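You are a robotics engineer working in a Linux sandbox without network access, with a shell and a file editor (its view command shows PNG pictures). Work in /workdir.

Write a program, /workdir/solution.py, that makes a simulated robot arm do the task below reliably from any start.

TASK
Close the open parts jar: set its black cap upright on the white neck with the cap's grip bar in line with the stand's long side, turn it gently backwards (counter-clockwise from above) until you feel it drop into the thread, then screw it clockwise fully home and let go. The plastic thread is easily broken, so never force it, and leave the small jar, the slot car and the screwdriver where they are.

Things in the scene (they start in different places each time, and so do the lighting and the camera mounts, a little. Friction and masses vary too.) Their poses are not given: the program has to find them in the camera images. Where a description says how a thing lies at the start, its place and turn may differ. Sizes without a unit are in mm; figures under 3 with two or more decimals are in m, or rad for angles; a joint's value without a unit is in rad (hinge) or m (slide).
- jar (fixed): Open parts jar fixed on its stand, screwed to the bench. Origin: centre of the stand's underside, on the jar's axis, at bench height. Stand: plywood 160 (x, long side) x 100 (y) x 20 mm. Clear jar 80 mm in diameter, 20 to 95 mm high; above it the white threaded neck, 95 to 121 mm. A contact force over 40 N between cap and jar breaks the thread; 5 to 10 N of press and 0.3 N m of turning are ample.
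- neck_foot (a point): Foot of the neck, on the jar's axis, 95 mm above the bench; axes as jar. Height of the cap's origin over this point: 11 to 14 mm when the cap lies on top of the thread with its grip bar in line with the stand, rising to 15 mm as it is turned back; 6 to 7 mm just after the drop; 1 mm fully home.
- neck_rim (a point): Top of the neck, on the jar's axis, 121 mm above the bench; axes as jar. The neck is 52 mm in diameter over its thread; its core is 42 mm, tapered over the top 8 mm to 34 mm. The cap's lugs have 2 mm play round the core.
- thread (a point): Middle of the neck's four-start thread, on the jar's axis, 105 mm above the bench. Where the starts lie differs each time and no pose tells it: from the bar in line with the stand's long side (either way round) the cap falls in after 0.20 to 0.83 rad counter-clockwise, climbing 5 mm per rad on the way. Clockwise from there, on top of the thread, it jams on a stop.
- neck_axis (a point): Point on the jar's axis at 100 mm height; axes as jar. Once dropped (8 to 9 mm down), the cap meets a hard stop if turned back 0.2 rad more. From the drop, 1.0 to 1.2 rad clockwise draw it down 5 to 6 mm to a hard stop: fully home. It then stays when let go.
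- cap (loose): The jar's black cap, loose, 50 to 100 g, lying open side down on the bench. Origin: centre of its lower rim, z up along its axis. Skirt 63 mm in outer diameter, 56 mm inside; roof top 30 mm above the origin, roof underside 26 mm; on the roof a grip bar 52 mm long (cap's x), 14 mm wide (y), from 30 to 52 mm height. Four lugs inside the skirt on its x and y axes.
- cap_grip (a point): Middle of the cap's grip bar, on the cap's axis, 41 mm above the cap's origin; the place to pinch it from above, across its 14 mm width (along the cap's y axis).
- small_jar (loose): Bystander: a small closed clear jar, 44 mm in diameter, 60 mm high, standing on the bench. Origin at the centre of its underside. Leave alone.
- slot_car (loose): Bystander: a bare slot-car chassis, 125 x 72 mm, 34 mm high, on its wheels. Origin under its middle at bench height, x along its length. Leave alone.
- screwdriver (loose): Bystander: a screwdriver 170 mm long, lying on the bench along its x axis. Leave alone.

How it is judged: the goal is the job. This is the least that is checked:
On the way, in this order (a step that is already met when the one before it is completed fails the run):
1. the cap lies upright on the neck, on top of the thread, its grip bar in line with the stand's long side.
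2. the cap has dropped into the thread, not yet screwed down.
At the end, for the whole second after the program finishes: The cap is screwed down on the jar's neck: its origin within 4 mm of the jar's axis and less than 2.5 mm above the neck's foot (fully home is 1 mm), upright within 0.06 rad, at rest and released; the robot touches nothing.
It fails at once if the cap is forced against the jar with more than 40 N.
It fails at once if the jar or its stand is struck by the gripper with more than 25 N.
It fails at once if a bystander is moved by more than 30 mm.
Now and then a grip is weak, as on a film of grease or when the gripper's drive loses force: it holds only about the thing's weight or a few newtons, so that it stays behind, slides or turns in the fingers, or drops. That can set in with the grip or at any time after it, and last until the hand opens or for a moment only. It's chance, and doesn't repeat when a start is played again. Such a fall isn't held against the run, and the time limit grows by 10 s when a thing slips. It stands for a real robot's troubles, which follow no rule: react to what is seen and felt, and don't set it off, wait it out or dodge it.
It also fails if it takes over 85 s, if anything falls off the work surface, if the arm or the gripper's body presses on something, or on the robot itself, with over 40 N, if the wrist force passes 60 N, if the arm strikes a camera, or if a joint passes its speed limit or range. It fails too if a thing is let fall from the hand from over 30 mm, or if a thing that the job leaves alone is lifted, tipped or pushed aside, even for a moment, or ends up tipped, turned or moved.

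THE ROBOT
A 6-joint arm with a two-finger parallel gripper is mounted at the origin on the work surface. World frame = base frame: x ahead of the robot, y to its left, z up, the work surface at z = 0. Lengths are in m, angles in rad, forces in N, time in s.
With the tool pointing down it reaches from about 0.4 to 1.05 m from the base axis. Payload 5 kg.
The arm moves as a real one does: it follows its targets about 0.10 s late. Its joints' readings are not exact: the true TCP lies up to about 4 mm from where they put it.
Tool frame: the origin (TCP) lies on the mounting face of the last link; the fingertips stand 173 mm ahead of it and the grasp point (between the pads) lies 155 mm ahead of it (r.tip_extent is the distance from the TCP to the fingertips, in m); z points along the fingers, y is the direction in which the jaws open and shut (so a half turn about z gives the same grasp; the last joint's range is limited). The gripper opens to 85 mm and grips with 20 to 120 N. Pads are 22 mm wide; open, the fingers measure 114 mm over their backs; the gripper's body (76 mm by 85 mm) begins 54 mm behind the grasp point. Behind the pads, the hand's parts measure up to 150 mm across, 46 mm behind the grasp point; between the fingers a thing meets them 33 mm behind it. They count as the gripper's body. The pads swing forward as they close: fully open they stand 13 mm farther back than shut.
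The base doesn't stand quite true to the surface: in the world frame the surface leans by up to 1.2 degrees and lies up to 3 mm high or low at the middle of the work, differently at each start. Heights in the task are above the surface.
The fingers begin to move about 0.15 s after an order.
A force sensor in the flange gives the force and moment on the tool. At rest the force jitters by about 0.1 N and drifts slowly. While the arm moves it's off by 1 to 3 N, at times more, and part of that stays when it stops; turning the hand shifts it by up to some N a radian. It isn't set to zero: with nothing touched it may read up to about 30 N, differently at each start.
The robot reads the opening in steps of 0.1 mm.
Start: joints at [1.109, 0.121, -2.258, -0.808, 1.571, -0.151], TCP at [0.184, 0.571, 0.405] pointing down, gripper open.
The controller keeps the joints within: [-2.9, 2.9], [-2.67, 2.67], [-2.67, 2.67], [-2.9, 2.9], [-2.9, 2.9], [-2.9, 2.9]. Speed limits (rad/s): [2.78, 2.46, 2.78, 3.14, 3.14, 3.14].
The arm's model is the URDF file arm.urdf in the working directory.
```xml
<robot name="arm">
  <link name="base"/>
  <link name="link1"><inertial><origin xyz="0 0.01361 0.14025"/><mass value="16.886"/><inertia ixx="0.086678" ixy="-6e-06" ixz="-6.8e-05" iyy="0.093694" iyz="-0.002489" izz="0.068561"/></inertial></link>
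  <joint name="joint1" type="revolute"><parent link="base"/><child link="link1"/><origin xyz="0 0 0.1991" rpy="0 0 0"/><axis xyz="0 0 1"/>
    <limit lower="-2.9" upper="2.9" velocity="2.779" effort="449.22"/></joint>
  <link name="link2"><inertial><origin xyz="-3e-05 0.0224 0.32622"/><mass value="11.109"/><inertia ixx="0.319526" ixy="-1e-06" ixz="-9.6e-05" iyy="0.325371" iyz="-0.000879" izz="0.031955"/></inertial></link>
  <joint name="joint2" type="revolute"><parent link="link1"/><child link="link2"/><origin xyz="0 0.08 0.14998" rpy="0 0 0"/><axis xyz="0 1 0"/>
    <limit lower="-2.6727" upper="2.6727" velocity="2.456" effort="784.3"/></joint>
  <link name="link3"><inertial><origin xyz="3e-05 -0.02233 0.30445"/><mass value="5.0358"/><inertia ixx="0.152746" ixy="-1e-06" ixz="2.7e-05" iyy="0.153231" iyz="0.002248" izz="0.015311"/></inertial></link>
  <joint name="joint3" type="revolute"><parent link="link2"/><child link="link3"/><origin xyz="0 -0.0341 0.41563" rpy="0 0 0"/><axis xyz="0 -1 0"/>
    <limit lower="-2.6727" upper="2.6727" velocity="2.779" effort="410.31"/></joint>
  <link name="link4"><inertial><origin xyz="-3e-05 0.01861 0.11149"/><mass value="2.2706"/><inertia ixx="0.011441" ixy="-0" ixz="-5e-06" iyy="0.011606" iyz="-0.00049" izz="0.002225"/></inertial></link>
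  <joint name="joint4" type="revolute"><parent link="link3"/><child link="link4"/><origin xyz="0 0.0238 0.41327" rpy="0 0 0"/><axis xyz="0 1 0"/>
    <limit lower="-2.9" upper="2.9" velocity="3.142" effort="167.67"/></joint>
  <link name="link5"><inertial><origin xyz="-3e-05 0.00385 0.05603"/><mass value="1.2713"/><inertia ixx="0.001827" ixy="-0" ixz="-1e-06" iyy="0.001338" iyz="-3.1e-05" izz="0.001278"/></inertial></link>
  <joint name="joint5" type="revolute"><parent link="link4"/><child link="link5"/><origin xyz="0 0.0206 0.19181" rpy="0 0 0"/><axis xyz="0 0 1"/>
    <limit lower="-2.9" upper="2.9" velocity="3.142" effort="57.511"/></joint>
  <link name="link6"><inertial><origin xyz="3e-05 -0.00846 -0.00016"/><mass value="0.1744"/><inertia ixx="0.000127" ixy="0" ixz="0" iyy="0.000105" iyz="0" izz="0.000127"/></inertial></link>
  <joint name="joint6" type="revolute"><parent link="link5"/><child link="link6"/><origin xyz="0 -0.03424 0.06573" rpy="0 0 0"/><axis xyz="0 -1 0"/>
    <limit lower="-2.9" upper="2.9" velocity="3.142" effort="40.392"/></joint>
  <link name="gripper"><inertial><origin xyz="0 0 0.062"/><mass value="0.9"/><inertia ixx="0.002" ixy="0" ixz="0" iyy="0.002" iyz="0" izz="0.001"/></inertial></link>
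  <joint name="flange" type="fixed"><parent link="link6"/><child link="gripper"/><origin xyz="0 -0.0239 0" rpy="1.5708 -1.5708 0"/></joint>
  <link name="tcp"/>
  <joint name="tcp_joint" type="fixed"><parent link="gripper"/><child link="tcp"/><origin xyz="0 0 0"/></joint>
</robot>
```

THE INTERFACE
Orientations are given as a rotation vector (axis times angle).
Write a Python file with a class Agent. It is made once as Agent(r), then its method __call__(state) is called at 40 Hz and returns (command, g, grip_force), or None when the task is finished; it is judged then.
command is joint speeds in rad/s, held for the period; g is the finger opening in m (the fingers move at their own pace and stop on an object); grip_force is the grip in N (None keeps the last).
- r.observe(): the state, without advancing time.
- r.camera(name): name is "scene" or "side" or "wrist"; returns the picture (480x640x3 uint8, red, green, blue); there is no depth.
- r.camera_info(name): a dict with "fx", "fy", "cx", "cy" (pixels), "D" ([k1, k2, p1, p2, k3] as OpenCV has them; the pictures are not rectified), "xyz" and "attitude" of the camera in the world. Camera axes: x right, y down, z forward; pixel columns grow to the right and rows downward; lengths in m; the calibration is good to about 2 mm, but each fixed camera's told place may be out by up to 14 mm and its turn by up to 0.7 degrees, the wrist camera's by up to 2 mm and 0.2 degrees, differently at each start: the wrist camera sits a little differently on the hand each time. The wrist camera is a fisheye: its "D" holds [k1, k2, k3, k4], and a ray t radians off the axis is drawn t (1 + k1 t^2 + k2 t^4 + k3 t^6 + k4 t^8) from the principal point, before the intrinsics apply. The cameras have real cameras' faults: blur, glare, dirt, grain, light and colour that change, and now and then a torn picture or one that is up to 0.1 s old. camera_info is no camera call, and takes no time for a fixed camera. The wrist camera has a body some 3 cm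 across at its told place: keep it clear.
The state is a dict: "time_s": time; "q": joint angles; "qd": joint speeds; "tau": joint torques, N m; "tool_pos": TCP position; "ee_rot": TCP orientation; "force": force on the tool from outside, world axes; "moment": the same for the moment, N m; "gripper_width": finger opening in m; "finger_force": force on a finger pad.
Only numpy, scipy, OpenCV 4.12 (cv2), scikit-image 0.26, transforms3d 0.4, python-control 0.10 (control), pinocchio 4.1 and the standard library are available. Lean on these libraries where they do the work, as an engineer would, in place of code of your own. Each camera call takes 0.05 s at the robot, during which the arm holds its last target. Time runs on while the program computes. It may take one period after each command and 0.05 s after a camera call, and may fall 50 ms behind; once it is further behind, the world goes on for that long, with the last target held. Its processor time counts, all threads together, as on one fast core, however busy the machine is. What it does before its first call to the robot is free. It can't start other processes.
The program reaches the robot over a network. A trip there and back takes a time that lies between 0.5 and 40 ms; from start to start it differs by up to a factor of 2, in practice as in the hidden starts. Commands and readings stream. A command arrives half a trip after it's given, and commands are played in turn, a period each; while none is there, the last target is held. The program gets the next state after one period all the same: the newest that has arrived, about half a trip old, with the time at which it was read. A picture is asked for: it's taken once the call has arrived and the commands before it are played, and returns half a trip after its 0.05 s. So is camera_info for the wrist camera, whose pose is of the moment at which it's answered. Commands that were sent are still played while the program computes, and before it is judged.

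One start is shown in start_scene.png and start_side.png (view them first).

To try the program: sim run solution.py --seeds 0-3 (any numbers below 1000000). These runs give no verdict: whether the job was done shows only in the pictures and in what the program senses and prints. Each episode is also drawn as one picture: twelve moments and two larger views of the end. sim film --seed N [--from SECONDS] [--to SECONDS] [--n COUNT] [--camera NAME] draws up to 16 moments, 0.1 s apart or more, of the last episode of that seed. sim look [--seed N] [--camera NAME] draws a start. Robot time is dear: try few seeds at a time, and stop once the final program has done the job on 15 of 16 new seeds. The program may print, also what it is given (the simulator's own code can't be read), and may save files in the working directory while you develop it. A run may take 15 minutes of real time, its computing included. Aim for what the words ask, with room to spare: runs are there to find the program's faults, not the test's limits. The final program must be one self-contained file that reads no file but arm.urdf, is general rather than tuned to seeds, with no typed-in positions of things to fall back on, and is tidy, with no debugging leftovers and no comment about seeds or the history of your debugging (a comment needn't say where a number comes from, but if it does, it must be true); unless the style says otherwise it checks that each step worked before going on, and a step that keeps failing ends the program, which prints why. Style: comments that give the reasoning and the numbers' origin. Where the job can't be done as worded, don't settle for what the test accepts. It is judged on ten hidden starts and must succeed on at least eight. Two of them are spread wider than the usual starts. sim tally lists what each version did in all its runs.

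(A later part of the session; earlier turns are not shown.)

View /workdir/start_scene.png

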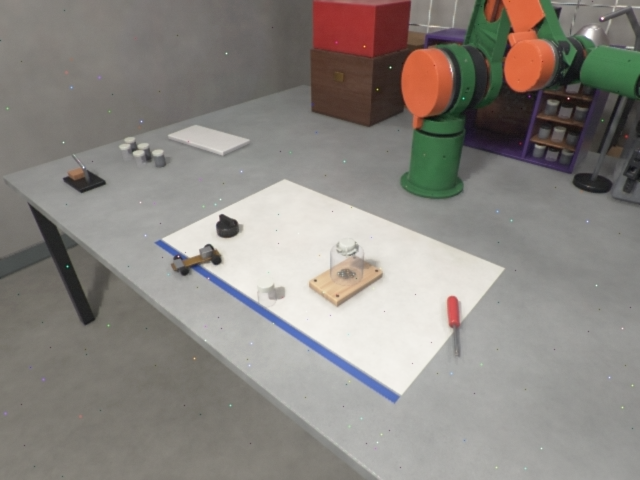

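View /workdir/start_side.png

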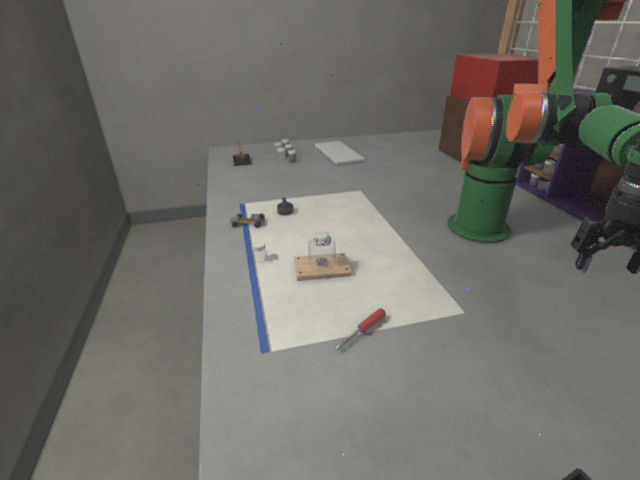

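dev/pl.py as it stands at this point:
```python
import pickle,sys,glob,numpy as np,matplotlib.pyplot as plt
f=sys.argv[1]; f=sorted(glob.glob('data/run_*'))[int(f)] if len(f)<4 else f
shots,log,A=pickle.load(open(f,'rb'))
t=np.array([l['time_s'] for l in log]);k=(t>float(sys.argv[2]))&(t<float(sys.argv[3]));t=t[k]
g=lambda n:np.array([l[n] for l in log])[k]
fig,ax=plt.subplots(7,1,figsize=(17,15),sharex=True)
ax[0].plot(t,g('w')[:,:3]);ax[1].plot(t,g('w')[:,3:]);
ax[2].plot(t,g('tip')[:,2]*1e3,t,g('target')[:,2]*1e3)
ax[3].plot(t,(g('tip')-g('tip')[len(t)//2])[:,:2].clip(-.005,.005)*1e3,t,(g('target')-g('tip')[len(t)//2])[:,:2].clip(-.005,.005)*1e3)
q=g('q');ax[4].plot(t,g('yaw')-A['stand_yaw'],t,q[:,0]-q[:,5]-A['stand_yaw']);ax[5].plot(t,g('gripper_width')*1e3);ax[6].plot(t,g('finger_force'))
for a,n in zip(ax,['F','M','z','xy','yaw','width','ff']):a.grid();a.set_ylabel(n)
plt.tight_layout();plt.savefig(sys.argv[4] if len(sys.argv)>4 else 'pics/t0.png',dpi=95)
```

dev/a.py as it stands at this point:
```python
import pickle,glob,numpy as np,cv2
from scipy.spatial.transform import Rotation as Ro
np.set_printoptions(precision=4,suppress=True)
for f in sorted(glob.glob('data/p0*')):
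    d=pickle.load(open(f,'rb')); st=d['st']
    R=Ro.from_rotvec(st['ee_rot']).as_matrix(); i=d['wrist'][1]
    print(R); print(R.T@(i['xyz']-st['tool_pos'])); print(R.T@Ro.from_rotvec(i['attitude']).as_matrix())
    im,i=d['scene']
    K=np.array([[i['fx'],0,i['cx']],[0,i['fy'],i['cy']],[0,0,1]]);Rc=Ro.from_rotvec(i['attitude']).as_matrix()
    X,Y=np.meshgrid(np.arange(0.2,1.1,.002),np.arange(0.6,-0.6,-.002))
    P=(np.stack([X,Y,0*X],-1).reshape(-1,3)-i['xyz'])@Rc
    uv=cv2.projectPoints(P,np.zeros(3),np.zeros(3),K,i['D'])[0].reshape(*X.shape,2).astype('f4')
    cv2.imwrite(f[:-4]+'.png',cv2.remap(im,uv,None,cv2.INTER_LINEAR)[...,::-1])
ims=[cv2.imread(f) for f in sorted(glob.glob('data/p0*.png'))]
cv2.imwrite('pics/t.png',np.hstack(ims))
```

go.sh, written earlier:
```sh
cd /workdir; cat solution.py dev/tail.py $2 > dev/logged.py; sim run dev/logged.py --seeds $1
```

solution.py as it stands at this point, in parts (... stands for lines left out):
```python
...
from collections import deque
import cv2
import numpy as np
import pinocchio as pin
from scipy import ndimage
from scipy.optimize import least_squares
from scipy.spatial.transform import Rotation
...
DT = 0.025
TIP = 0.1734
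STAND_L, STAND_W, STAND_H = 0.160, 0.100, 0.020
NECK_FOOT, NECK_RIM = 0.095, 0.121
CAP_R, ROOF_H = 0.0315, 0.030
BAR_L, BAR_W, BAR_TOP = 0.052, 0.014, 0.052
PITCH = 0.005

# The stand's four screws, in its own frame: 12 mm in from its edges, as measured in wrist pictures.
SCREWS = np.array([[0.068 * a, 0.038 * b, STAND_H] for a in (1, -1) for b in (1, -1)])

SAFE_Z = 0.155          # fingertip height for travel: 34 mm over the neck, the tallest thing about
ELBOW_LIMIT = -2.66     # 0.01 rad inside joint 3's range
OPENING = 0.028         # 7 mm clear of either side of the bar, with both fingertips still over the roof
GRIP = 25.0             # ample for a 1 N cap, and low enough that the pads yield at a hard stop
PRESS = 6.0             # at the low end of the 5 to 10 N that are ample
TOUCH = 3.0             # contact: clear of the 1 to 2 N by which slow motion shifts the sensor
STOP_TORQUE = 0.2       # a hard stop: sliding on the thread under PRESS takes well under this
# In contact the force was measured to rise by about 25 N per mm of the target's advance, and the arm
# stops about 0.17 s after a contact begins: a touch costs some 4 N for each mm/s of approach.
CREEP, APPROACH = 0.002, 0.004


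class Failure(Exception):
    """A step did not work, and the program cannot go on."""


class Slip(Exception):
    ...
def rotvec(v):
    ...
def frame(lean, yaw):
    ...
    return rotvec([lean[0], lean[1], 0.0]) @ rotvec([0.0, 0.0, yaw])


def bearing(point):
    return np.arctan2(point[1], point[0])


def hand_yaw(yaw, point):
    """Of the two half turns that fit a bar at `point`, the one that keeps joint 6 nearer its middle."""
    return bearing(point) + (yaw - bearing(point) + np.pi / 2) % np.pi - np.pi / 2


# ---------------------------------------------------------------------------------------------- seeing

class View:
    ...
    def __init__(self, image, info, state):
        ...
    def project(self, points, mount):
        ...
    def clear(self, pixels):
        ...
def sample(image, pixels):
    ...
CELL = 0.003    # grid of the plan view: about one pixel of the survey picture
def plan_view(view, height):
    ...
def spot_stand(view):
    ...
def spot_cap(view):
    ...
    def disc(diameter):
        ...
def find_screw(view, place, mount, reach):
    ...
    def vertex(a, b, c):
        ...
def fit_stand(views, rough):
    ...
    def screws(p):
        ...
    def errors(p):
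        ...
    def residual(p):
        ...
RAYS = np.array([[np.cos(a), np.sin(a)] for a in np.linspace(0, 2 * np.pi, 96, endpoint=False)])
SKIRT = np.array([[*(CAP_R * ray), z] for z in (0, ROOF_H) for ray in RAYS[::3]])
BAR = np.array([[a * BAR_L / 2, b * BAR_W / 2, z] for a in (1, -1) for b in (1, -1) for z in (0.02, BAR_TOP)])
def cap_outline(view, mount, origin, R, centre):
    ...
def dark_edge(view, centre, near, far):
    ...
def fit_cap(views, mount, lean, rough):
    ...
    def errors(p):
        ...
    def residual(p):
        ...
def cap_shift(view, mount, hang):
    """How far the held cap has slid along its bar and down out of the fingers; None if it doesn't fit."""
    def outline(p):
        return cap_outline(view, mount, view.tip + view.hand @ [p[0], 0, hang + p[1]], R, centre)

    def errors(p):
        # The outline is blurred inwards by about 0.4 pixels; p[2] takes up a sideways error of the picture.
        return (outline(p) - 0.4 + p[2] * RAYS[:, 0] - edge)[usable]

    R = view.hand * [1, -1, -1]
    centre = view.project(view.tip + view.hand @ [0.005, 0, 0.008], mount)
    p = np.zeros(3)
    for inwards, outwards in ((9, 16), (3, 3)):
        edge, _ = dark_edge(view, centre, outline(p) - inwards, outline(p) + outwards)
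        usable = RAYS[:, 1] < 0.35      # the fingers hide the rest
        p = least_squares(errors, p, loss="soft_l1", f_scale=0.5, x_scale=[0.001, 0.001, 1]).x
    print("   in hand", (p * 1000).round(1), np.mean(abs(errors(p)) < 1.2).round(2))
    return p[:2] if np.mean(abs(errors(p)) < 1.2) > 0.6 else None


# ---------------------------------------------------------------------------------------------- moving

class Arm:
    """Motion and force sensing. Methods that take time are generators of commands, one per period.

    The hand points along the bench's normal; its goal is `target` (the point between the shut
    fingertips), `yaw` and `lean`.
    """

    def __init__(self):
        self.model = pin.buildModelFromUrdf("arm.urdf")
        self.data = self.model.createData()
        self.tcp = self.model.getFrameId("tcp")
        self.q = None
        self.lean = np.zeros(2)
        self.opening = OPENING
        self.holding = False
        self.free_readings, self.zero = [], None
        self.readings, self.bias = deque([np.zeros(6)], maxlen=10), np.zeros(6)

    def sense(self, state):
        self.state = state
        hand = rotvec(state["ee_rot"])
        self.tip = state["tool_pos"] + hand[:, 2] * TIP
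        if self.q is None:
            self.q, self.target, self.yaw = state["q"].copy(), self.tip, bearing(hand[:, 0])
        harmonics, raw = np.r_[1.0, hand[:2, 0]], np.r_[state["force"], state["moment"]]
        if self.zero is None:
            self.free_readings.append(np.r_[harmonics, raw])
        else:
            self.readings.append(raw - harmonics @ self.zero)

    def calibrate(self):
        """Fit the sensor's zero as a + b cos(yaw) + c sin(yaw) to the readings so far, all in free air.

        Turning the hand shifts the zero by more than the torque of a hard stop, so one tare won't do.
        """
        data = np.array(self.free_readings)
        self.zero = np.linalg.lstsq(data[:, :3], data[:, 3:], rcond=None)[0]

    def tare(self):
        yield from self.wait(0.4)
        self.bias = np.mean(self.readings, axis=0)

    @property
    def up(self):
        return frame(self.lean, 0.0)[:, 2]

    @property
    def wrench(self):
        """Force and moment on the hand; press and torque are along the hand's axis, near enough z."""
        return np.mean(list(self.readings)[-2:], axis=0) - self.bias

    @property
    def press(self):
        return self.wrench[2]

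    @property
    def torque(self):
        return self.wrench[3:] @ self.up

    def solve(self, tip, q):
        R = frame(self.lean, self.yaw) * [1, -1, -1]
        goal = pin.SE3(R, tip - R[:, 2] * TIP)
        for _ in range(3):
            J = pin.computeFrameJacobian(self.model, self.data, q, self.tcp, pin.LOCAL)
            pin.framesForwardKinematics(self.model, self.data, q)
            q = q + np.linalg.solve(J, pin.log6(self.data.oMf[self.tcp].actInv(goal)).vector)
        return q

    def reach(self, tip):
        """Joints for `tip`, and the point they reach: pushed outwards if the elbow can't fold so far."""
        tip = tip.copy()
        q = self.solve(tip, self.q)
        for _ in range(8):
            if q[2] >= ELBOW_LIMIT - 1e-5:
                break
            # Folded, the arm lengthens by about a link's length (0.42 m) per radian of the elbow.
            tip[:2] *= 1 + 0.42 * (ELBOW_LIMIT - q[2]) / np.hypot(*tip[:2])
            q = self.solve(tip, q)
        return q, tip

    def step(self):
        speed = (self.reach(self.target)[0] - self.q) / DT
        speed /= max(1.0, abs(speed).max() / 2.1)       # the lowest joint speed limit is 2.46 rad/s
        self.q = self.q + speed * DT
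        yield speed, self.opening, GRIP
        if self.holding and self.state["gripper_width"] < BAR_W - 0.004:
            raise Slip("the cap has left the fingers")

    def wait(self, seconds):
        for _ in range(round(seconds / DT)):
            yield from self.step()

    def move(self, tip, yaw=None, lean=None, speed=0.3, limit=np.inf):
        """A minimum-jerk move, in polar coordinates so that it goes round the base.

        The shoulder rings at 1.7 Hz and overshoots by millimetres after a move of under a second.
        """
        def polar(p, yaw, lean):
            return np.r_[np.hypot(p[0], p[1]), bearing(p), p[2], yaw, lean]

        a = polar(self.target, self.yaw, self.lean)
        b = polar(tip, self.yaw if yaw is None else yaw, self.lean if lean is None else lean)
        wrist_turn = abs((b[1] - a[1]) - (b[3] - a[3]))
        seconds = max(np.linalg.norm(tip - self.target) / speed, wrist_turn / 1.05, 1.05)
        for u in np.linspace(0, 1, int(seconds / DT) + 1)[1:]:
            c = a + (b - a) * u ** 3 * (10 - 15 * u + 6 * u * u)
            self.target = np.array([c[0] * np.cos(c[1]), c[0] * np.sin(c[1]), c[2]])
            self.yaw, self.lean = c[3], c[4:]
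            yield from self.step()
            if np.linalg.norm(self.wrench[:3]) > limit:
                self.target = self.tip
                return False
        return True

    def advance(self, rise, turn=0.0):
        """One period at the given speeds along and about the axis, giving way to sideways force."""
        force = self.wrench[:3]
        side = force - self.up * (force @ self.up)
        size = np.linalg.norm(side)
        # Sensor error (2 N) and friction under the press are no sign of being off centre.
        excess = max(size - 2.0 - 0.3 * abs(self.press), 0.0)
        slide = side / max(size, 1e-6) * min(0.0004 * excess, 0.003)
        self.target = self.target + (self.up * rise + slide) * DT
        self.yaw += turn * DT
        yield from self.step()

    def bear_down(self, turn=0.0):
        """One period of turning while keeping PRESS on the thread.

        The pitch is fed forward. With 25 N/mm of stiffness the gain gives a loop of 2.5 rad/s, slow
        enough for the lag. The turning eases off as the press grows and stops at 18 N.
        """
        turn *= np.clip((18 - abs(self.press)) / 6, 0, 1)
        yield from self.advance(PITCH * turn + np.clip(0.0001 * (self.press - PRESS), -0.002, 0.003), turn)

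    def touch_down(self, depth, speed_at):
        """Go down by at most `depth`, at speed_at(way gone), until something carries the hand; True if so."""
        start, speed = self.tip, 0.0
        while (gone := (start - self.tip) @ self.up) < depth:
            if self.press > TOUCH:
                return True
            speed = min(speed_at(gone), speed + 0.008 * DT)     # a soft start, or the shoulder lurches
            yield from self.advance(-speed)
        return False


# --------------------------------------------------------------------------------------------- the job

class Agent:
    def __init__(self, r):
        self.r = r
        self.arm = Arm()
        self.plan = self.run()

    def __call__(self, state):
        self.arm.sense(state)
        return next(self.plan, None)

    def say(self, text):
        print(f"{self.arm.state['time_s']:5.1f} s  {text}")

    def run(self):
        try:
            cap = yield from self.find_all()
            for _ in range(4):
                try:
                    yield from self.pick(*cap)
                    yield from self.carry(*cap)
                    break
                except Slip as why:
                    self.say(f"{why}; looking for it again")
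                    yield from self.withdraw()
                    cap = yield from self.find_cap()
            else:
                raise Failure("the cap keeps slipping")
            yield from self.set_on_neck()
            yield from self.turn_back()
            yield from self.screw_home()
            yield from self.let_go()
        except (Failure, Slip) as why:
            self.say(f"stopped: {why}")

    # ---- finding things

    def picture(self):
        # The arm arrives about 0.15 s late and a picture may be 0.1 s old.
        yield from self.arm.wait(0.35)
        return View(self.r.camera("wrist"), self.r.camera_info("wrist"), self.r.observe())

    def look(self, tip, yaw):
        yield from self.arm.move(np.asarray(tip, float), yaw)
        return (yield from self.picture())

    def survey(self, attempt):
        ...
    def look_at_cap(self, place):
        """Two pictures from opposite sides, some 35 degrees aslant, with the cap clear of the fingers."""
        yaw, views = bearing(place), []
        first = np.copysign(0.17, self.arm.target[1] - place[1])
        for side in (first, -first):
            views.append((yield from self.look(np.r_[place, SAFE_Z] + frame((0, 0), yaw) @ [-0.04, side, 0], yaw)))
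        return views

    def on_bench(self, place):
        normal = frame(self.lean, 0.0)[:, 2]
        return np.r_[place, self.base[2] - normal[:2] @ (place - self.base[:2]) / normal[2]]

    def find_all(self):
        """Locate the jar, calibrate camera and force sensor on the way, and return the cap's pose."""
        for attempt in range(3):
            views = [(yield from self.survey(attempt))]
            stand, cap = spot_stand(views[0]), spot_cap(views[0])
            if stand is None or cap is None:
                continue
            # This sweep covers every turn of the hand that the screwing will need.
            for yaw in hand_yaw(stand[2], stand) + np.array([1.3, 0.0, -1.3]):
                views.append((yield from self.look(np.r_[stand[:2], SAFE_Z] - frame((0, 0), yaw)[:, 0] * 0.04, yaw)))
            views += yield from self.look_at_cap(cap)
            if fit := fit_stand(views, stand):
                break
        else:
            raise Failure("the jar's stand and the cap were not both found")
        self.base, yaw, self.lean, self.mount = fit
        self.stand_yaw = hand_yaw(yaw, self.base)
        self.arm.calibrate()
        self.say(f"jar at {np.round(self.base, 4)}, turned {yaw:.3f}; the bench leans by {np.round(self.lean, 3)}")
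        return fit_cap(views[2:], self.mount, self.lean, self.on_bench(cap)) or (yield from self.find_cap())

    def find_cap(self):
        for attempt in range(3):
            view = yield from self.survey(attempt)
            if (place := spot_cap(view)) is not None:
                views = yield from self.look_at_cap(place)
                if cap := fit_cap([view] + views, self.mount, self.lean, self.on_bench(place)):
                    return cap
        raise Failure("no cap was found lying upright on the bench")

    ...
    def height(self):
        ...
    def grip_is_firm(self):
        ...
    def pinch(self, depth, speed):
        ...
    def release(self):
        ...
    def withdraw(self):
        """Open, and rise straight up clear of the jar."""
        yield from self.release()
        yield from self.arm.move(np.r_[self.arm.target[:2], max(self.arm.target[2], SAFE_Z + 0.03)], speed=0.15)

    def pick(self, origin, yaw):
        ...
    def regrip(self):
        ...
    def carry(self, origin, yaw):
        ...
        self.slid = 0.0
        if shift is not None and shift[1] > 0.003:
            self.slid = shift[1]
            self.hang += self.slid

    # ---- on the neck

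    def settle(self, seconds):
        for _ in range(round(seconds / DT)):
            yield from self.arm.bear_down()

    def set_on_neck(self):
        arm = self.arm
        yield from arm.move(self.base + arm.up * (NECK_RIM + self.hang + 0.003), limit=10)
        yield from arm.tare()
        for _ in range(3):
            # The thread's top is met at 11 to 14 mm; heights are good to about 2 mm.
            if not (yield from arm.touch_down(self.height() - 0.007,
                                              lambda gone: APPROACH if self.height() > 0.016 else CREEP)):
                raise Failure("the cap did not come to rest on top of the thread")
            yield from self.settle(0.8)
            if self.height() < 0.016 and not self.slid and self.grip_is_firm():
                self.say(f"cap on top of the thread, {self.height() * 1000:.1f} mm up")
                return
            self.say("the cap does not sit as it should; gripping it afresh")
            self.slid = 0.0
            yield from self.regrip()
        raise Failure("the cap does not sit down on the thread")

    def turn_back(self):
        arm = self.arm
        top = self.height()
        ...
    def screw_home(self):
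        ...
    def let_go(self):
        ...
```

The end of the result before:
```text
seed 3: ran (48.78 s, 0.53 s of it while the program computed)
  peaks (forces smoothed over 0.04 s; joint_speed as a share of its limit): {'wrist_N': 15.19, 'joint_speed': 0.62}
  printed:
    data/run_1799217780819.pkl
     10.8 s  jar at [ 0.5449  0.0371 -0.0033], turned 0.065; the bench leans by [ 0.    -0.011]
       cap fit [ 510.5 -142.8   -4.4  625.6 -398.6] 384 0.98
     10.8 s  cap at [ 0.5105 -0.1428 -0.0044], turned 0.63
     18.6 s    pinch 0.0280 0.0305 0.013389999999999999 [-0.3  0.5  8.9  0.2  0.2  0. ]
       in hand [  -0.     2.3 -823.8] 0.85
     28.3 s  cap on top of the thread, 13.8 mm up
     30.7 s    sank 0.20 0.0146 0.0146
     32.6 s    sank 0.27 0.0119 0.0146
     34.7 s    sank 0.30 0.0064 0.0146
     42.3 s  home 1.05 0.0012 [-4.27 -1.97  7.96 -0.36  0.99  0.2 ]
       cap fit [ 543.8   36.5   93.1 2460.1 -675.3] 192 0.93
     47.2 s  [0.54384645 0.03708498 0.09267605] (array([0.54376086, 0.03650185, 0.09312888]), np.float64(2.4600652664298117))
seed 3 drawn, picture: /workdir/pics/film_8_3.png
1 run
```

```bash
cd /workdir; python dev/pl.py -1 26.5 43.2; python dev/pl.py -1 14 19 pics/t1.png
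```

View /workdir/pics/t0.png

View /workdir/pics/t1.png

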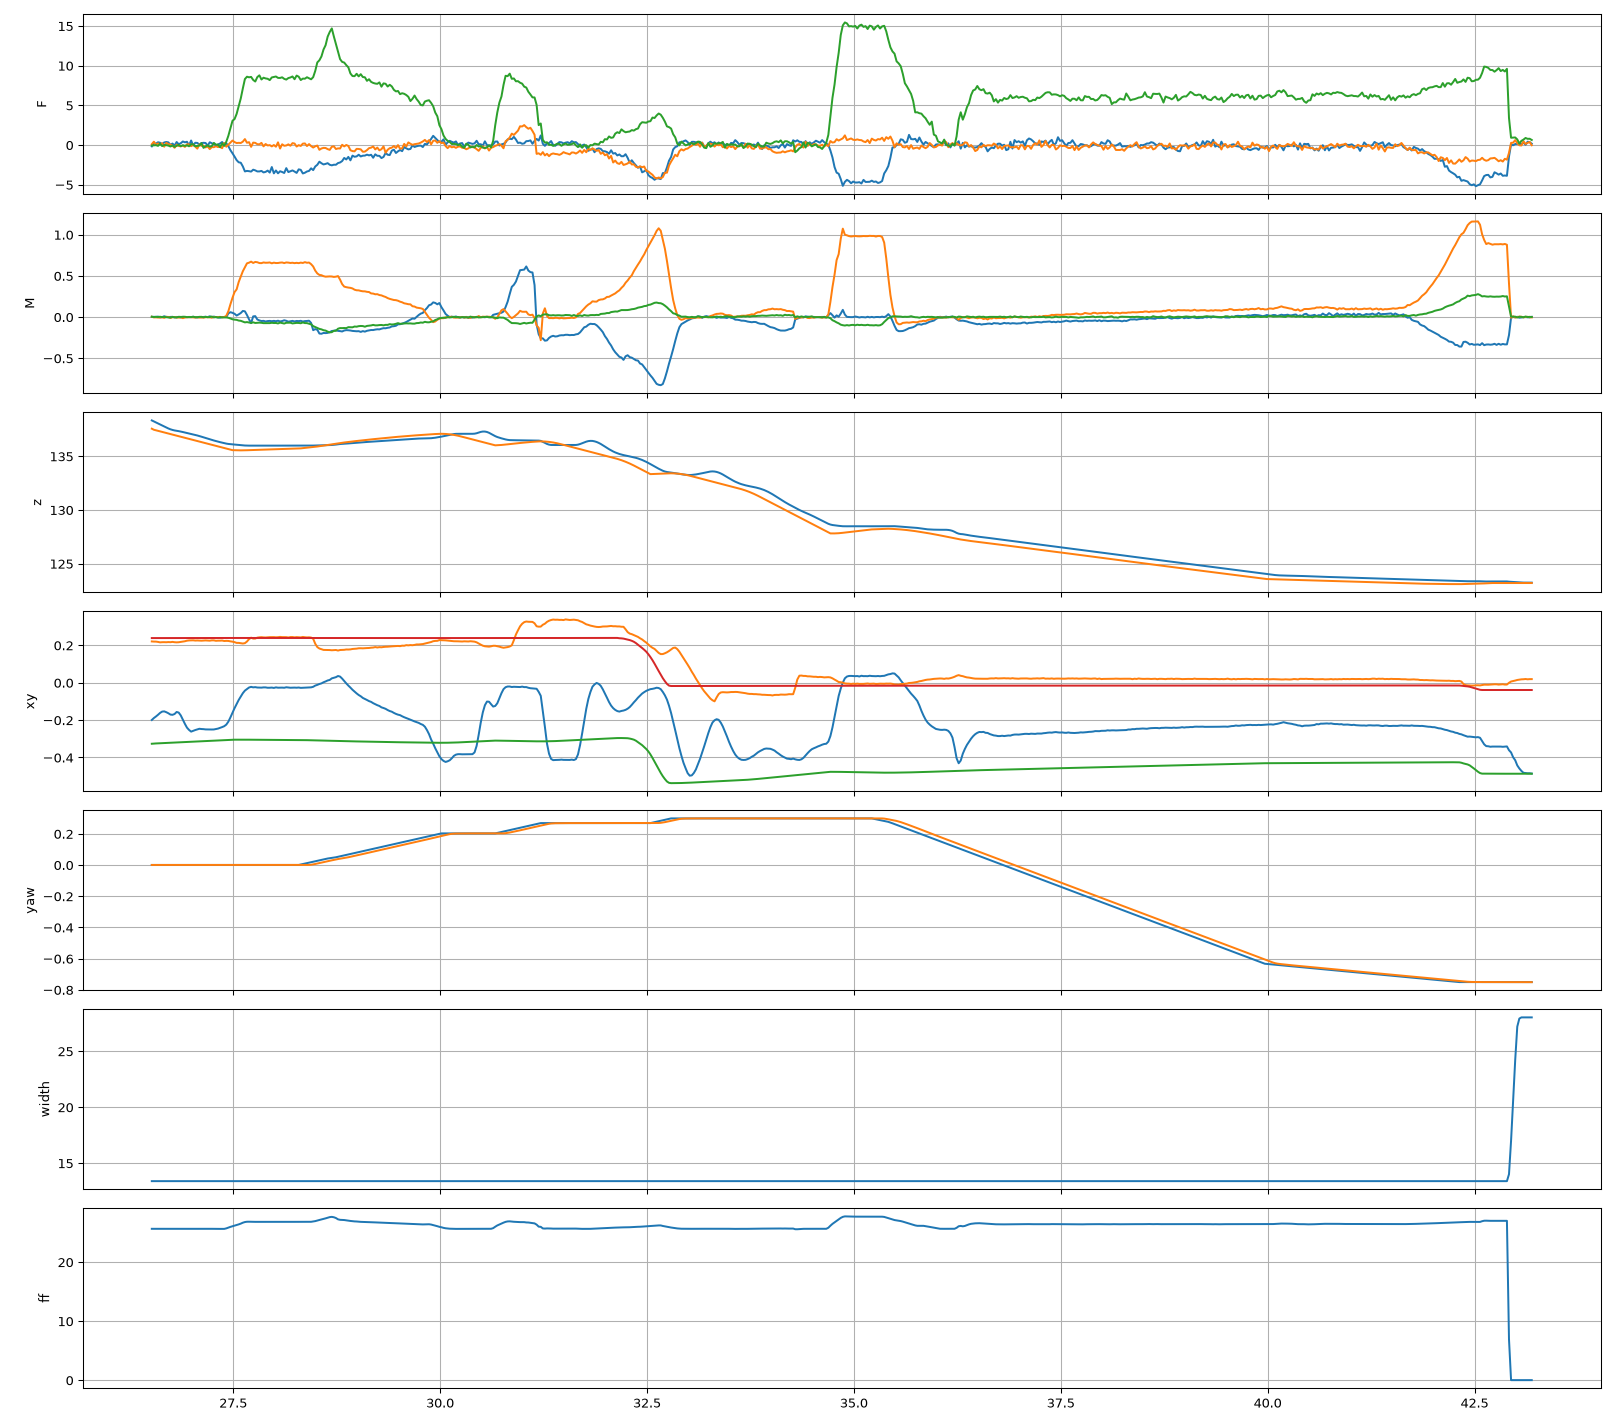

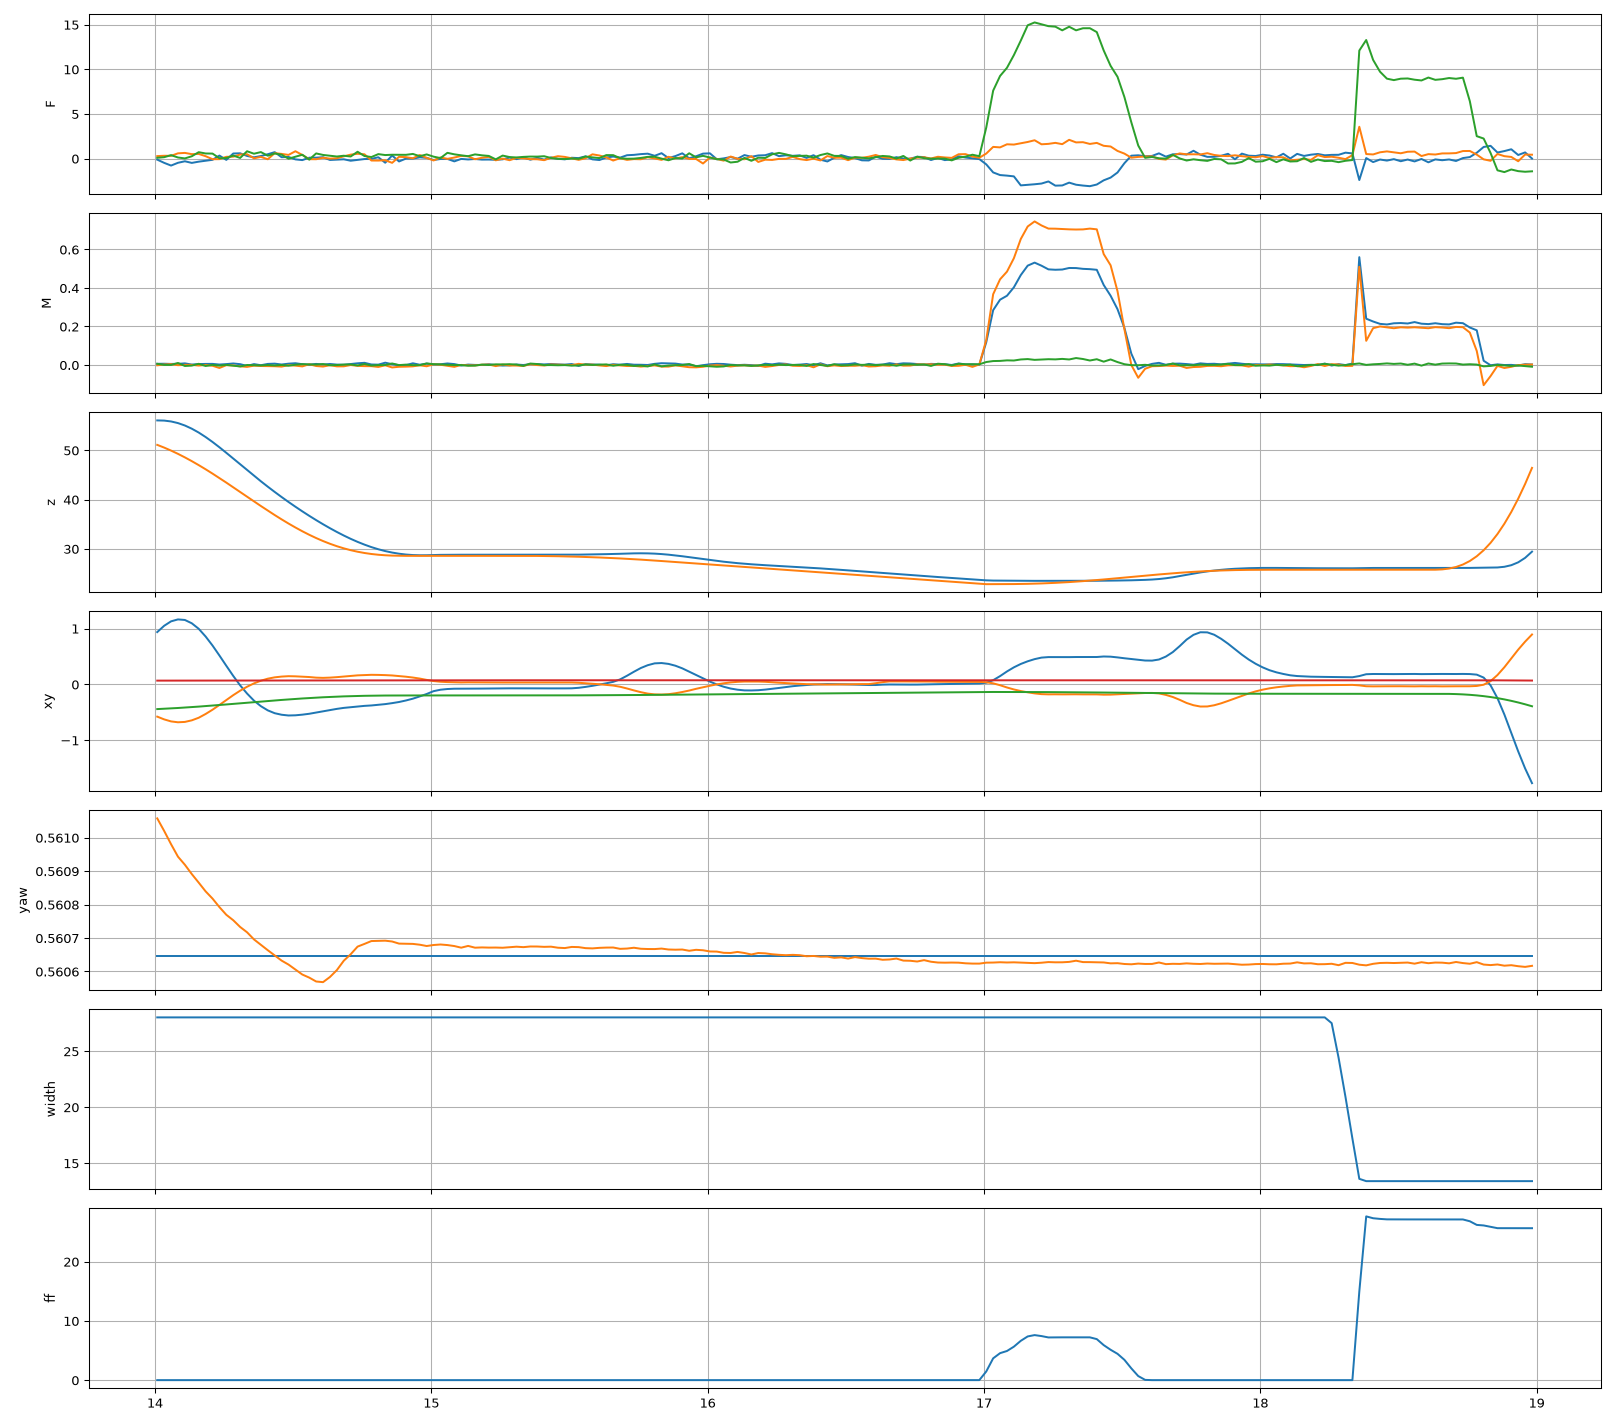

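```bash
cd /workdir; python - <<'EOF'
s=open('solution.py').read()
def rep(a,b):
    global s
    assert s.count(a)==1,(s.count(a),a); s=s.replace(a,b)
rep('''PRESS = 6.0             # at the low end of the 5 to 10 N that are ample
TOUCH = 3.0             # contact: clear of the 1 to 2 N by which slow motion shifts the sensor
STOP_TORQUE = 0.2       # a hard stop: sliding on the thread under PRESS takes well under this
''','''PRESS = 7.0             # within the 5 to 10 N that are ample
TOUCH = 3.5             # contact: clear of the 1 to 3 N by which motion shifts the sensor
STOP_TORQUE = 0.2       # a hard stop; screwing under PRESS takes a small fraction of this
''')
rep('CREEP, APPROACH = 0.002, 0.004','CREEP, APPROACH = 0.0015, 0.0035')
rep('''        self.holding = False
        self.free''','''        self.holding = False
        self.weakened = False       # the grip has been weak at some time since it was taken
        self.free''')
rep('''    def solve(self, tip, q):''','''    @property
    def firm(self):
        """The pads press, and lie flat on the bar: a bar that turns between them prises them apart."""
        return self.state["finger_force"] > 0.5 * GRIP and abs(self.state["gripper_width"] - BAR_W) < 0.0015

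    def solve(self, tip, q):''')
rep('''        if self.holding and self.state["gripper_width"] < BAR_W - 0.004:
            raise Slip("the cap has left the fingers")
''','''        if self.holding:
            self.weakened |= not self.firm
            if self.state["gripper_width"] < BAR_W - 0.004:
                raise Slip("the cap has left the fingers")
''')
rep('''speed=0.3, limit=np.inf):
        """A minimum-jerk move, in polar coordinates so that it goes round the base.

''','''speed=0.3, guarded=False):
        """A minimum-jerk move, in polar coordinates so that it goes round the base; True if completed.

        A guarded move breaks off at a contact or a weak grip.
''')
rep('''            if np.linalg.norm(self.wrench[:3]) > limit:
                self.target = self.tip
                return False
''','''            if guarded and np.linalg.norm(self.wrench[:3]) > 10:
                self.target = self.tip
                return False
            if guarded and self.holding and not self.firm:
                return False
''')
a=s.index('    def touch_down(');b=s.index('# --------------------------------------------------------------------------------------------- the job')
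s=s[:a]+'''    def settle(self, seconds):
        for _ in range(round(seconds / DT)):
            yield from self.bear_down()

    def touch_down(self, depth, fast=0.0, turn=0.0):
        """Go down by at most `depth` until something carries the hand; True if it does.

        The first `fast` of the way is made at APPROACH speed, and with up to `turn` counter-clockwise.
        """
        start, last_yaw, speed = self.tip, self.yaw + turn, 0.0
        while (gone := (start - self.tip) @ self.up) < depth:
            if self.press > TOUCH:
                return True
            # A soft start, or the shoulder hangs in its friction and then lurches.
            speed = min(APPROACH if gone < fast else CREEP, speed + 0.004 * DT)
            yield from self.advance(-speed, 0.1 if self.yaw < last_yaw and self.torque > -0.1 else 0.0)
        return False


'''+s[b:]
a=s.index('    def run(self):');b=s.index('    # ---- finding things')
s=s[:a]+'''    def run(self):
        try:
            cap = yield from self.find_all()
            for _ in range(4):
                try:
                    yield from self.pick(*cap)
                    if not self.is_over_neck(cap[0]):
                        yield from self.carry(cap[0])
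                    yield from self.set_on_neck()
                    break
                except Slip as why:
                    self.say(f"{why}; looking for it again")
                    lost_at = self.arm.tip
                    yield from self.withdraw()
                    cap = yield from self.find_cap(lost_at)
            else:
                raise Failure("the cap keeps slipping")
            yield from self.turn_back()
            yield from self.screw_home()
            yield from self.let_go()
        except (Failure, Slip) as why:
            self.say(f"stopped: {why}")
            # Leave nothing pressed on the thread; a cap still held stays in the fingers.
            self.arm.holding = False
            yield from self.arm.move(self.arm.tip)

'''+s[b:]
a=s.index('    def find_cap(self):')
s=s[:a]+'''    def find_cap(self, lost_at=None):
        """The cap's pose: on the neck if it was lost over the neck and fell there, or else on the bench."""
        if lost_at is not None and self.is_over_neck(lost_at):
            views = yield from self.look_at_cap(self.base[:2])
            cap = fit_cap(views, self.mount, self.lean, self.on_axis(0.0125))
            if cap and self.is_over_neck(cap[0]):
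                return cap
        for attempt in range(3):
            view = yield from self.survey(attempt)
            if (place := spot_cap(view)) is not None:
                views = yield from self.look_at_cap(place)
                if cap := fit_cap([view] + views, self.mount, self.lean, self.on_bench(place)):
                    return cap
        raise Failure("no cap was found lying upright")

    # ---- holding the cap
    # `hang` is how far the held cap's origin lies under the tip; `hang_at_roof` is the same with the
    # open fingers touching the roof.

    def height(self):
        """Height of the held cap's origin over the neck's foot."""
        return (self.arm.tip - self.base) @ self.arm.up - NECK_FOOT - self.hang

    def pinch(self, depth, fast):
        """Feel for the roof with the open fingers and shut them just over it; returns the tip at the roof.

        With the fingertips so close to the roof, the cap can't be pushed far up into a weak grip.
        """
        arm = self.arm
        if not (yield from arm.touch_down(depth, fast)):
            raise Slip("the fingertips did not find the cap's roof")
        roof = arm.tip
        # The pads swing forward by about a millimetre as they shut from OPENING.
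        yield from arm.move(arm.target + arm.up * ((roof - arm.target) @ arm.up + 0.0016))
        arm.opening = 0.0
        for _ in range(round(0.55 / DT)):
            yield from arm.advance(0.0)
        arm.holding, arm.weakened = True, False
        return roof

    def release(self):
        self.arm.holding, self.arm.opening = False, OPENING
        yield from self.arm.wait(0.5)
        if self.arm.state["gripper_width"] < OPENING - 0.005:
            raise Failure("the fingers did not open")

    def withdraw(self):
        """Open, and rise straight up clear of the jar with its cap."""
        yield from self.release()
        yield from self.arm.move(np.r_[self.arm.target[:2], max(self.arm.target[2], SAFE_Z + 0.03)], speed=0.15)

    def pick(self, origin, yaw):
        arm, up = self.arm, frame(self.lean, 0.0)[:, 2]
        self.say(f"cap at {np.round(origin, 4)}, turned {yaw:.2f}")
        on_neck = self.is_over_neck(origin)
        yield from arm.move(origin + up * max(SAFE_Z - origin[2], BAR_TOP + 0.02),
                            hand_yaw(yaw, self.stand_yaw if on_neck else bearing(origin)), self.lean)
        if np.linalg.norm(arm.reach(origin + up * ROOF_H)[1] - origin - up * ROOF_H) > 0.003:
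            raise Failure("the cap lies too close to the base to be reached")
        yield from arm.tare()
        # Down to 6 mm over the bar; then around it, to 3 mm over the roof.
        for height, speed in ((BAR_TOP + 0.006, 0.08), (ROOF_H + 0.003, 0.02)):
            if not (yield from arm.move(origin + up * height, speed=speed, guarded=True)):
                raise Slip("the hand met something on its way down to the cap")
        yield from arm.tare()
        roof = yield from self.pinch(0.011, 0.003)
        # Measured from the cap's origin as the camera has it, so that the camera's height error cancels.
        self.hang_at_roof, self.hang = (roof - origin) @ up, (arm.tip - origin) @ up
        self.say(f"  pinch {self.hang_at_roof:.4f} {self.hang:.4f} {arm.state['gripper_width']} {arm.wrench.round(1)}")
        if not arm.firm:
            yield from self.regrip("the grip is weak")

    def regrip(self, why, slid=0.0):
        """Let the supported cap settle and take hold of it afresh, which also measures its height afresh."""
        self.say(f"{why}; gripping afresh")
        for _ in range(3):
            yield from self.release()
            roof = yield from self.pinch(BAR_TOP - ROOF_H + 0.010, slid)
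            self.hang, slid = self.hang_at_roof + (self.arm.tip - roof) @ self.arm.up, 0.0
            if self.arm.firm:
                return
        raise Failure("the grip stays weak")

    def put_back(self, origin, why):
        """Set a badly held cap down where it came from, rather than wait for it to fall."""
        arm = self.arm
        slack = BAR_TOP - ROOF_H        # the most it can have slid down the fingers
        if (arm.target - origin) @ arm.up > self.hang + slack:
            yield from arm.move(origin + arm.up * (self.hang + slack), speed=0.12)
        yield from arm.touch_down(slack + 0.005, fast=slack + 0.005)
        raise Slip(why)

    def carry(self, origin):
        """Bring the cap over the neck, see there how it sits in the fingers, and lower it to the rim."""
        arm = self.arm
        # High enough to clear the rim even if the cap slides down by the bar's whole height.
        clear = arm.up * (NECK_RIM + self.hang + 0.025)
        if not (yield from arm.move(origin + clear, speed=0.11, guarded=True)):
            yield from self.put_back(origin, "the grip weakened while lifting the cap")
        yield from arm.move(self.base + clear, self.stand_yaw, speed=0.18)
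        for _ in range(2):      # a picture may be torn
            if (shift := cap_shift((yield from self.picture()), self.mount, self.hang)) is not None:
                break
        if shift is not None and abs(shift[0]) > 0.004:
            # Too far aside for the neck's taper to guide it.
            yield from arm.move(origin + clear, speed=0.18)
            yield from self.put_back(origin, "the cap hangs askew")
        if shift is not None:       # or else the whole way is felt slowly
            slid = shift[1] if shift[1] > 0.005 else 0.0
            yield from arm.move(self.on_axis(NECK_RIM - NECK_FOOT + self.hang + slid), speed=0.025, guarded=True)
        yield from arm.tare()

    # ---- on the neck

    def set_on_neck(self):
        """Lower the cap until it lies on top of the thread, 11 to 14 mm up; heights are good to 2 mm."""
        arm = self.arm
        for _ in range(3):
            for _ in range(5):
                before = self.height()
                if not (yield from arm.touch_down(before - 0.007, fast=before - 0.016)):
                    raise Failure("the cap did not come to rest on top of the thread")
                yield from arm.settle(0.7)
                # Higher up, a sideways push means that a lug is on the taper, which is centring the cap.
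                if self.height() < 0.016 or (arm.press > TOUCH and np.hypot(*arm.wrench[:2]) < 0.6 * arm.press):
                    break
            if self.height() < 0.016 and not arm.weakened:
                break
            yield from self.regrip("the cap has slid in the fingers", slid=self.height() - 0.016)
        else:
            raise Failure("the cap does not sit down on the thread")
        # Only a cap that has fallen onto the neck can be out of line.
        while abs(off_line := self.stand_yaw - arm.yaw) > 0.01 and abs(arm.torque) < STOP_TORQUE:
            yield from arm.bear_down(np.copysign(0.1, off_line))
        self.say(f"cap on top of the thread, {self.height() * 1000:.1f} mm up")

    def turn_back(self):
        """Turn counter-clockwise under a light press until the support vanishes, and follow the cap down."""
        arm = self.arm
        top, turn = self.height(), 0.0
        while self.height() > top - 0.0065:     # the drop is 8 to 9 mm
            if arm.weakened:
                yield from self.regrip("the grip has weakened")
            elif arm.press < TOUCH - 0.7:
                # Another 0.04 rad of the 0.2 rad of room keeps the lugs off the thread's ends.
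                if not (yield from arm.touch_down(0.013, fast=self.height() - top + 0.0055, turn=0.04)):
                    raise Failure("the cap sank without meeting the thread")
                self.say(f"  sank {arm.yaw - self.stand_yaw:.2f} {self.height():.4f} {top:.4f}")
            elif -arm.torque > 0.15 + 0.012 * arm.press:    # 0.012 m: friction and slope at the lugs, as measured
                # The stop beyond the drop: the cap may have dropped unfelt, sliding in the fingers.
                yield from self.turn_by(-0.08)
                yield from self.regrip("the cap has met a stop")
                if self.height() > top - 0.0065:
                    raise Failure("the cap is stuck on top of the thread")
            elif arm.yaw - self.stand_yaw > 1.1:    # it should have dropped by 0.83 rad
                raise Failure("the cap did not drop into the thread")
            else:
                turn = min(turn + 0.15 * DT, 0.12)      # a soft start gives the arm time to begin climbing
                yield from arm.bear_down(turn)
                top = max(top, self.height())
                continue
            turn = 0.0
        yield from arm.settle(0.6)
        self.say(f"dropped by {(top - self.height()) * 1000:.1f} mm after {arm.yaw - self.stand_yaw:.2f} rad")

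    def turn_by(self, angle):
        """Turn away from a stop, and halt at the next one."""
        arm, sense = self.arm, np.sign(angle)
        goal = arm.yaw + angle
        while (goal - arm.yaw) * sense > 0 and -arm.torque * sense < STOP_TORQUE + 0.012 * arm.press:
            yield from arm.bear_down(0.12 * sense)

    def screw_home(self):
        """Turn clockwise to the hard stop, which lies 1.0 to 1.2 rad on and 5 to 6 mm down."""
        arm = self.arm
        start, level = arm.yaw, self.height()
        for _ in range(3):
            while arm.torque < STOP_TORQUE or arm.weakened:
                if arm.weakened:
                    yield from self.regrip("the grip has weakened")
                if start - arm.yaw > 1.6:
                    raise Failure("the cap turns without coming to a stop")
                # Slowly wherever a stop may come, so that the lag adds no more than 0.1 N m:
                # at the thread's mouth and near home.
                yield from arm.bear_down(-0.2 if 0.15 < start - arm.yaw < 0.93 else -0.06)
            turned, sunk = start - arm.yaw, level - self.height()
            if turned > 0.9 and sunk > 0.0035:
                self.say(f"home after {turned:.2f} rad and {sunk * 1000:.1f} mm, at {self.height() * 1000:.1f} mm")
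                return
            self.say(f"the cap binds after {turned:.2f} rad; backing off")
            yield from self.turn_by(turned + 0.03)
            yield from arm.touch_down(0.004)
        raise Failure("the cap binds in the thread")

    def let_go(self):
        yield from self.arm.settle(0.3)
        yield from self.withdraw()
        home = self.on_axis(0.001)
        cap = fit_cap((yield from self.look_at_cap(self.base[:2])), self.mount, self.lean, home)
        if cap is None or np.linalg.norm(cap[0] - home) > 0.004:
            raise Failure("the cap felt home, but the camera does not confirm it")
        self.say(f"done: the cap is seen {np.round((cap[0] - home) * 1000, 1)} mm from home")
'''
rep('''def hand_yaw(yaw, point):
    """Of the two half turns that fit a bar at `point`, the one that keeps joint 6 nearer its middle."""
    return bearing(point) + (yaw - bearing(point) + np.pi / 2) % np.pi - np.pi / 2''','''def hand_yaw(yaw, wanted):
    """Of the two half turns that fit a bar, the one nearer `wanted`; a point's bearing centres joint 6."""
    return wanted + (yaw - wanted + np.pi / 2) % np.pi - np.pi / 2''')
rep('hand_yaw(stand[2], stand)','hand_yaw(stand[2], bearing(stand))')
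rep('hand_yaw(yaw, self.base)','hand_yaw(yaw, bearing(self.base))')
rep('''        yaw, views = bearing(place), []
        first = np.copysign(0.17, self.arm.target[1] - place[1])
        for side in (first, -first):
            views.append((yield from self.look(np.r_[place, SAFE_Z] + frame((0, 0), yaw) @ [-0.04, side, 0], yaw)))
''','''        yaw, views = bearing(place), []
        first = np.copysign(0.17, self.arm.target[1] - place[1])
        for side in (first, -first):
            views.append((yield from self.look(np.r_[place, SAFE_Z] + frame((0, 0), yaw) @ [-0.04, side, 0], yaw)))
''')
rep('''    def find_all(self):''','''    def on_axis(self, height):
        """The point on the jar's axis `height` over the neck's foot."""
        return self.base + frame(self.lean, 0.0)[:, 2] * (NECK_FOOT + height)

    def is_over_neck(self, point):
        return np.hypot(*(point - self.base)[:2]) < 0.025

    def find_all(self):''')
rep("SAFE_Z = 0.155          # fingertip height for travel: 34 mm over the neck, the tallest thing about","SAFE_Z = 0.180          # fingertip height for travel: 19 mm over the bar of a cap lying on the neck")
rep("max(self.arm.target[2], SAFE_Z + 0.03)","max(self.arm.target[2], SAFE_Z)")
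rep('''"""Open, and rise straight up clear of the jar with its cap."""''','''"""Open, and rise straight up to the height for travel."""''')
rep('''origin + up * max(SAFE_Z - origin[2], BAR_TOP + 0.02),
                            hand_yaw(yaw, self.stand_yaw if on_neck else bearing(origin)), self.lean)''','''np.r_[origin[:2], SAFE_Z], yaw, self.lean)''')
rep("        on_neck = self.is_over_neck(origin)\n","        yaw = hand_yaw(yaw, self.stand_yaw if self.is_over_neck(origin) else bearing(origin))\n")
rep("first = np.copysign(0.17,","first = np.copysign(0.19,")
open('solution.py','w').write(s)
EOF
bash dev/go.sh 20-23
```

```text
seed 20: ran (56.52 s, 0.47 s of it while the program computed)
  peaks (forces smoothed over 0.04 s; joint_speed as a share of its limit): {'wrist_N': 12.36, 'joint_speed': 0.63}
  printed:
    data/run_1799218090919.pkl
     10.8 s  jar at [ 0.457   0.1309 -0.0018], turned 0.013; the bench leans by [-0.007 -0.01 ]
       cap fit [ 459.2 -312.9    4.  2794.3 -445.8] 288 0.87
     10.8 s  cap at [ 0.4592 -0.3129  0.004 ], turned 2.79
     20.3 s    pinch 0.0277 0.0297 0.013389999999999999 [ 0.4 -0.1  5.5 -0.1 -0.1 -0. ]
       in hand [1.000e-01 2.400e+00 2.384e+02] 0.81
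     32.3 s  cap on top of the thread, 12.5 mm up
     38.1 s    sank 0.45 0.0100 0.0143
     40.8 s    sank 0.50 0.0062 0.0143
     41.4 s  dropped by 8.2 mm after 0.50 rad
     50.1 s  home after 1.06 rad and 5.2 mm, at 0.9 mm
       cap fit [ 456.9  132.1   94.2 2546.6 -749.2] 192 0.87
     55.0 s  done: the cap is seen [ 0.9  0.6 -0. ] mm from home
seed 21: ran (56.3 s, 0.57 s of it while the program computed)
  peaks (forces smoothed over 0.04 s; joint_speed as a share of its limit): {'wrist_N': 16.75, 'joint_speed': 0.63}
  printed:
    data/run_1799218090919.pkl
     10.9 s  jar at [ 6.331e-01  5.110e-02 -4.000e-04], turned -0.329; the bench leans by [-0.01   0.016]
       cap fit [ 619.5 -233.6    3.  1833.8 -392. ] 384 0.95
     10.9 s  cap at [ 0.6195 -0.2336  0.003 ], turned 1.83
     20.2 s    pinch 0.0285 0.0307 0.013389999999999999 [ 0.8 -0.6  5.7 -0.1 -0.   0. ]
       in hand [  -1.1    1.1 -507.6] 0.92
     31.5 s  cap on top of the thread, 12.4 mm up
     37.6 s    sank 0.59 0.0141 0.0146
     40.9 s    sank 0.63 0.0068 0.0146
     41.5 s  dropped by 8.0 mm after 0.63 rad
     49.9 s  home after 1.05 rad and 5.3 mm, at 1.3 mm
       cap fit [ 635.3   51.5   96.  2429.5 -570. ] 192 0.96
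     54.8 s  done: the cap is seen [ 0.6 -0.5  0.4] mm from home
seed 22: ran (55.54 s, 0.5 s of it while the program computed)
  peaks (forces smoothed over 0.04 s; joint_speed as a share of its limit): {'wrist_N': 14.85, 'joint_speed': 0.62}
  printed:
    data/run_1799218090919.pkl
     10.9 s  jar at [ 0.5389  0.0829 -0.0026], turned 0.117; the bench leans by [-0.005  0.01 ]
       cap fit [ 677.6 -146.9   -3.6 1219.  -463.2] 384 0.89
     10.9 s  cap at [ 0.6776 -0.1469 -0.0036], turned 1.22
     18.9 s    pinch 0.0303 0.0326 0.013389999999999999 [ 1.5  0.7  4.7  0.2 -0.1 -0. ]
       in hand [ 5.000e-01 -1.000e-01 -6.194e+02] 0.93
     30.8 s  cap on top of the thread, 11.4 mm up
     36.9 s    sank 0.49 0.0094 0.0132
     39.8 s    sank 0.54 0.0051 0.0132
     40.4 s  dropped by 8.2 mm after 0.54 rad
     49.1 s  home after 1.07 rad and 5.3 mm, at -0.2 mm
       cap fit [ 540.7   83.5   93.6 2765.1 -633.7] 192 0.85
     54.0 s  done: the cap is seen [0.8 0.1 0.2] mm from home
seed 23: ran (57.62 s, 0.52 s of it while the program computed)
  peaks (forces smoothed over 0.04 s; joint_speed as a share of its limit): {'wrist_N': 17.17, 'joint_speed': 0.63}
  printed:
    data/run_1799218091094.pkl
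     11.1 s  jar at [0.5885 0.2171 0.0014], turned -0.310; the bench leans by [-0.012 -0.003]
       cap fit [ 639.3 -167.2    5.9   70.6 -453.6] 350 0.95
     11.1 s  cap at [ 0.6393 -0.1672  0.0059], turned 0.07
     21.0 s    pinch 0.0272 0.0293 0.013389999999999999 [ 1.  -1.2  5.9 -0.1 -0.2  0. ]
       in hand [ 2.000e-01  2.300e+00 -2.247e+02] 0.85
     33.2 s  cap on top of the thread, 11.8 mm up
     42.7 s    sank 0.61 0.0059 0.0143
     43.3 s  dropped by 8.4 mm after 0.61 rad
     51.2 s  home after 1.02 rad and 5.0 mm, at 0.9 mm
       cap fit [ 589.   217.8   97.1 2470.4 -656.4] 192 0.92
     56.1 s  done: the cap is seen [ 0.8 -0.4 -0.2] mm from home
seed 20 drawn, picture: /workdir/pics/film_12_20.png
seed 21 drawn, picture: /workdir/pics/film_12_21.png
seed 22 drawn, picture: /workdir/pics/film_12_22.png
seed 23 drawn, picture: /workdir/pics/film_12_23.png
4 run
```

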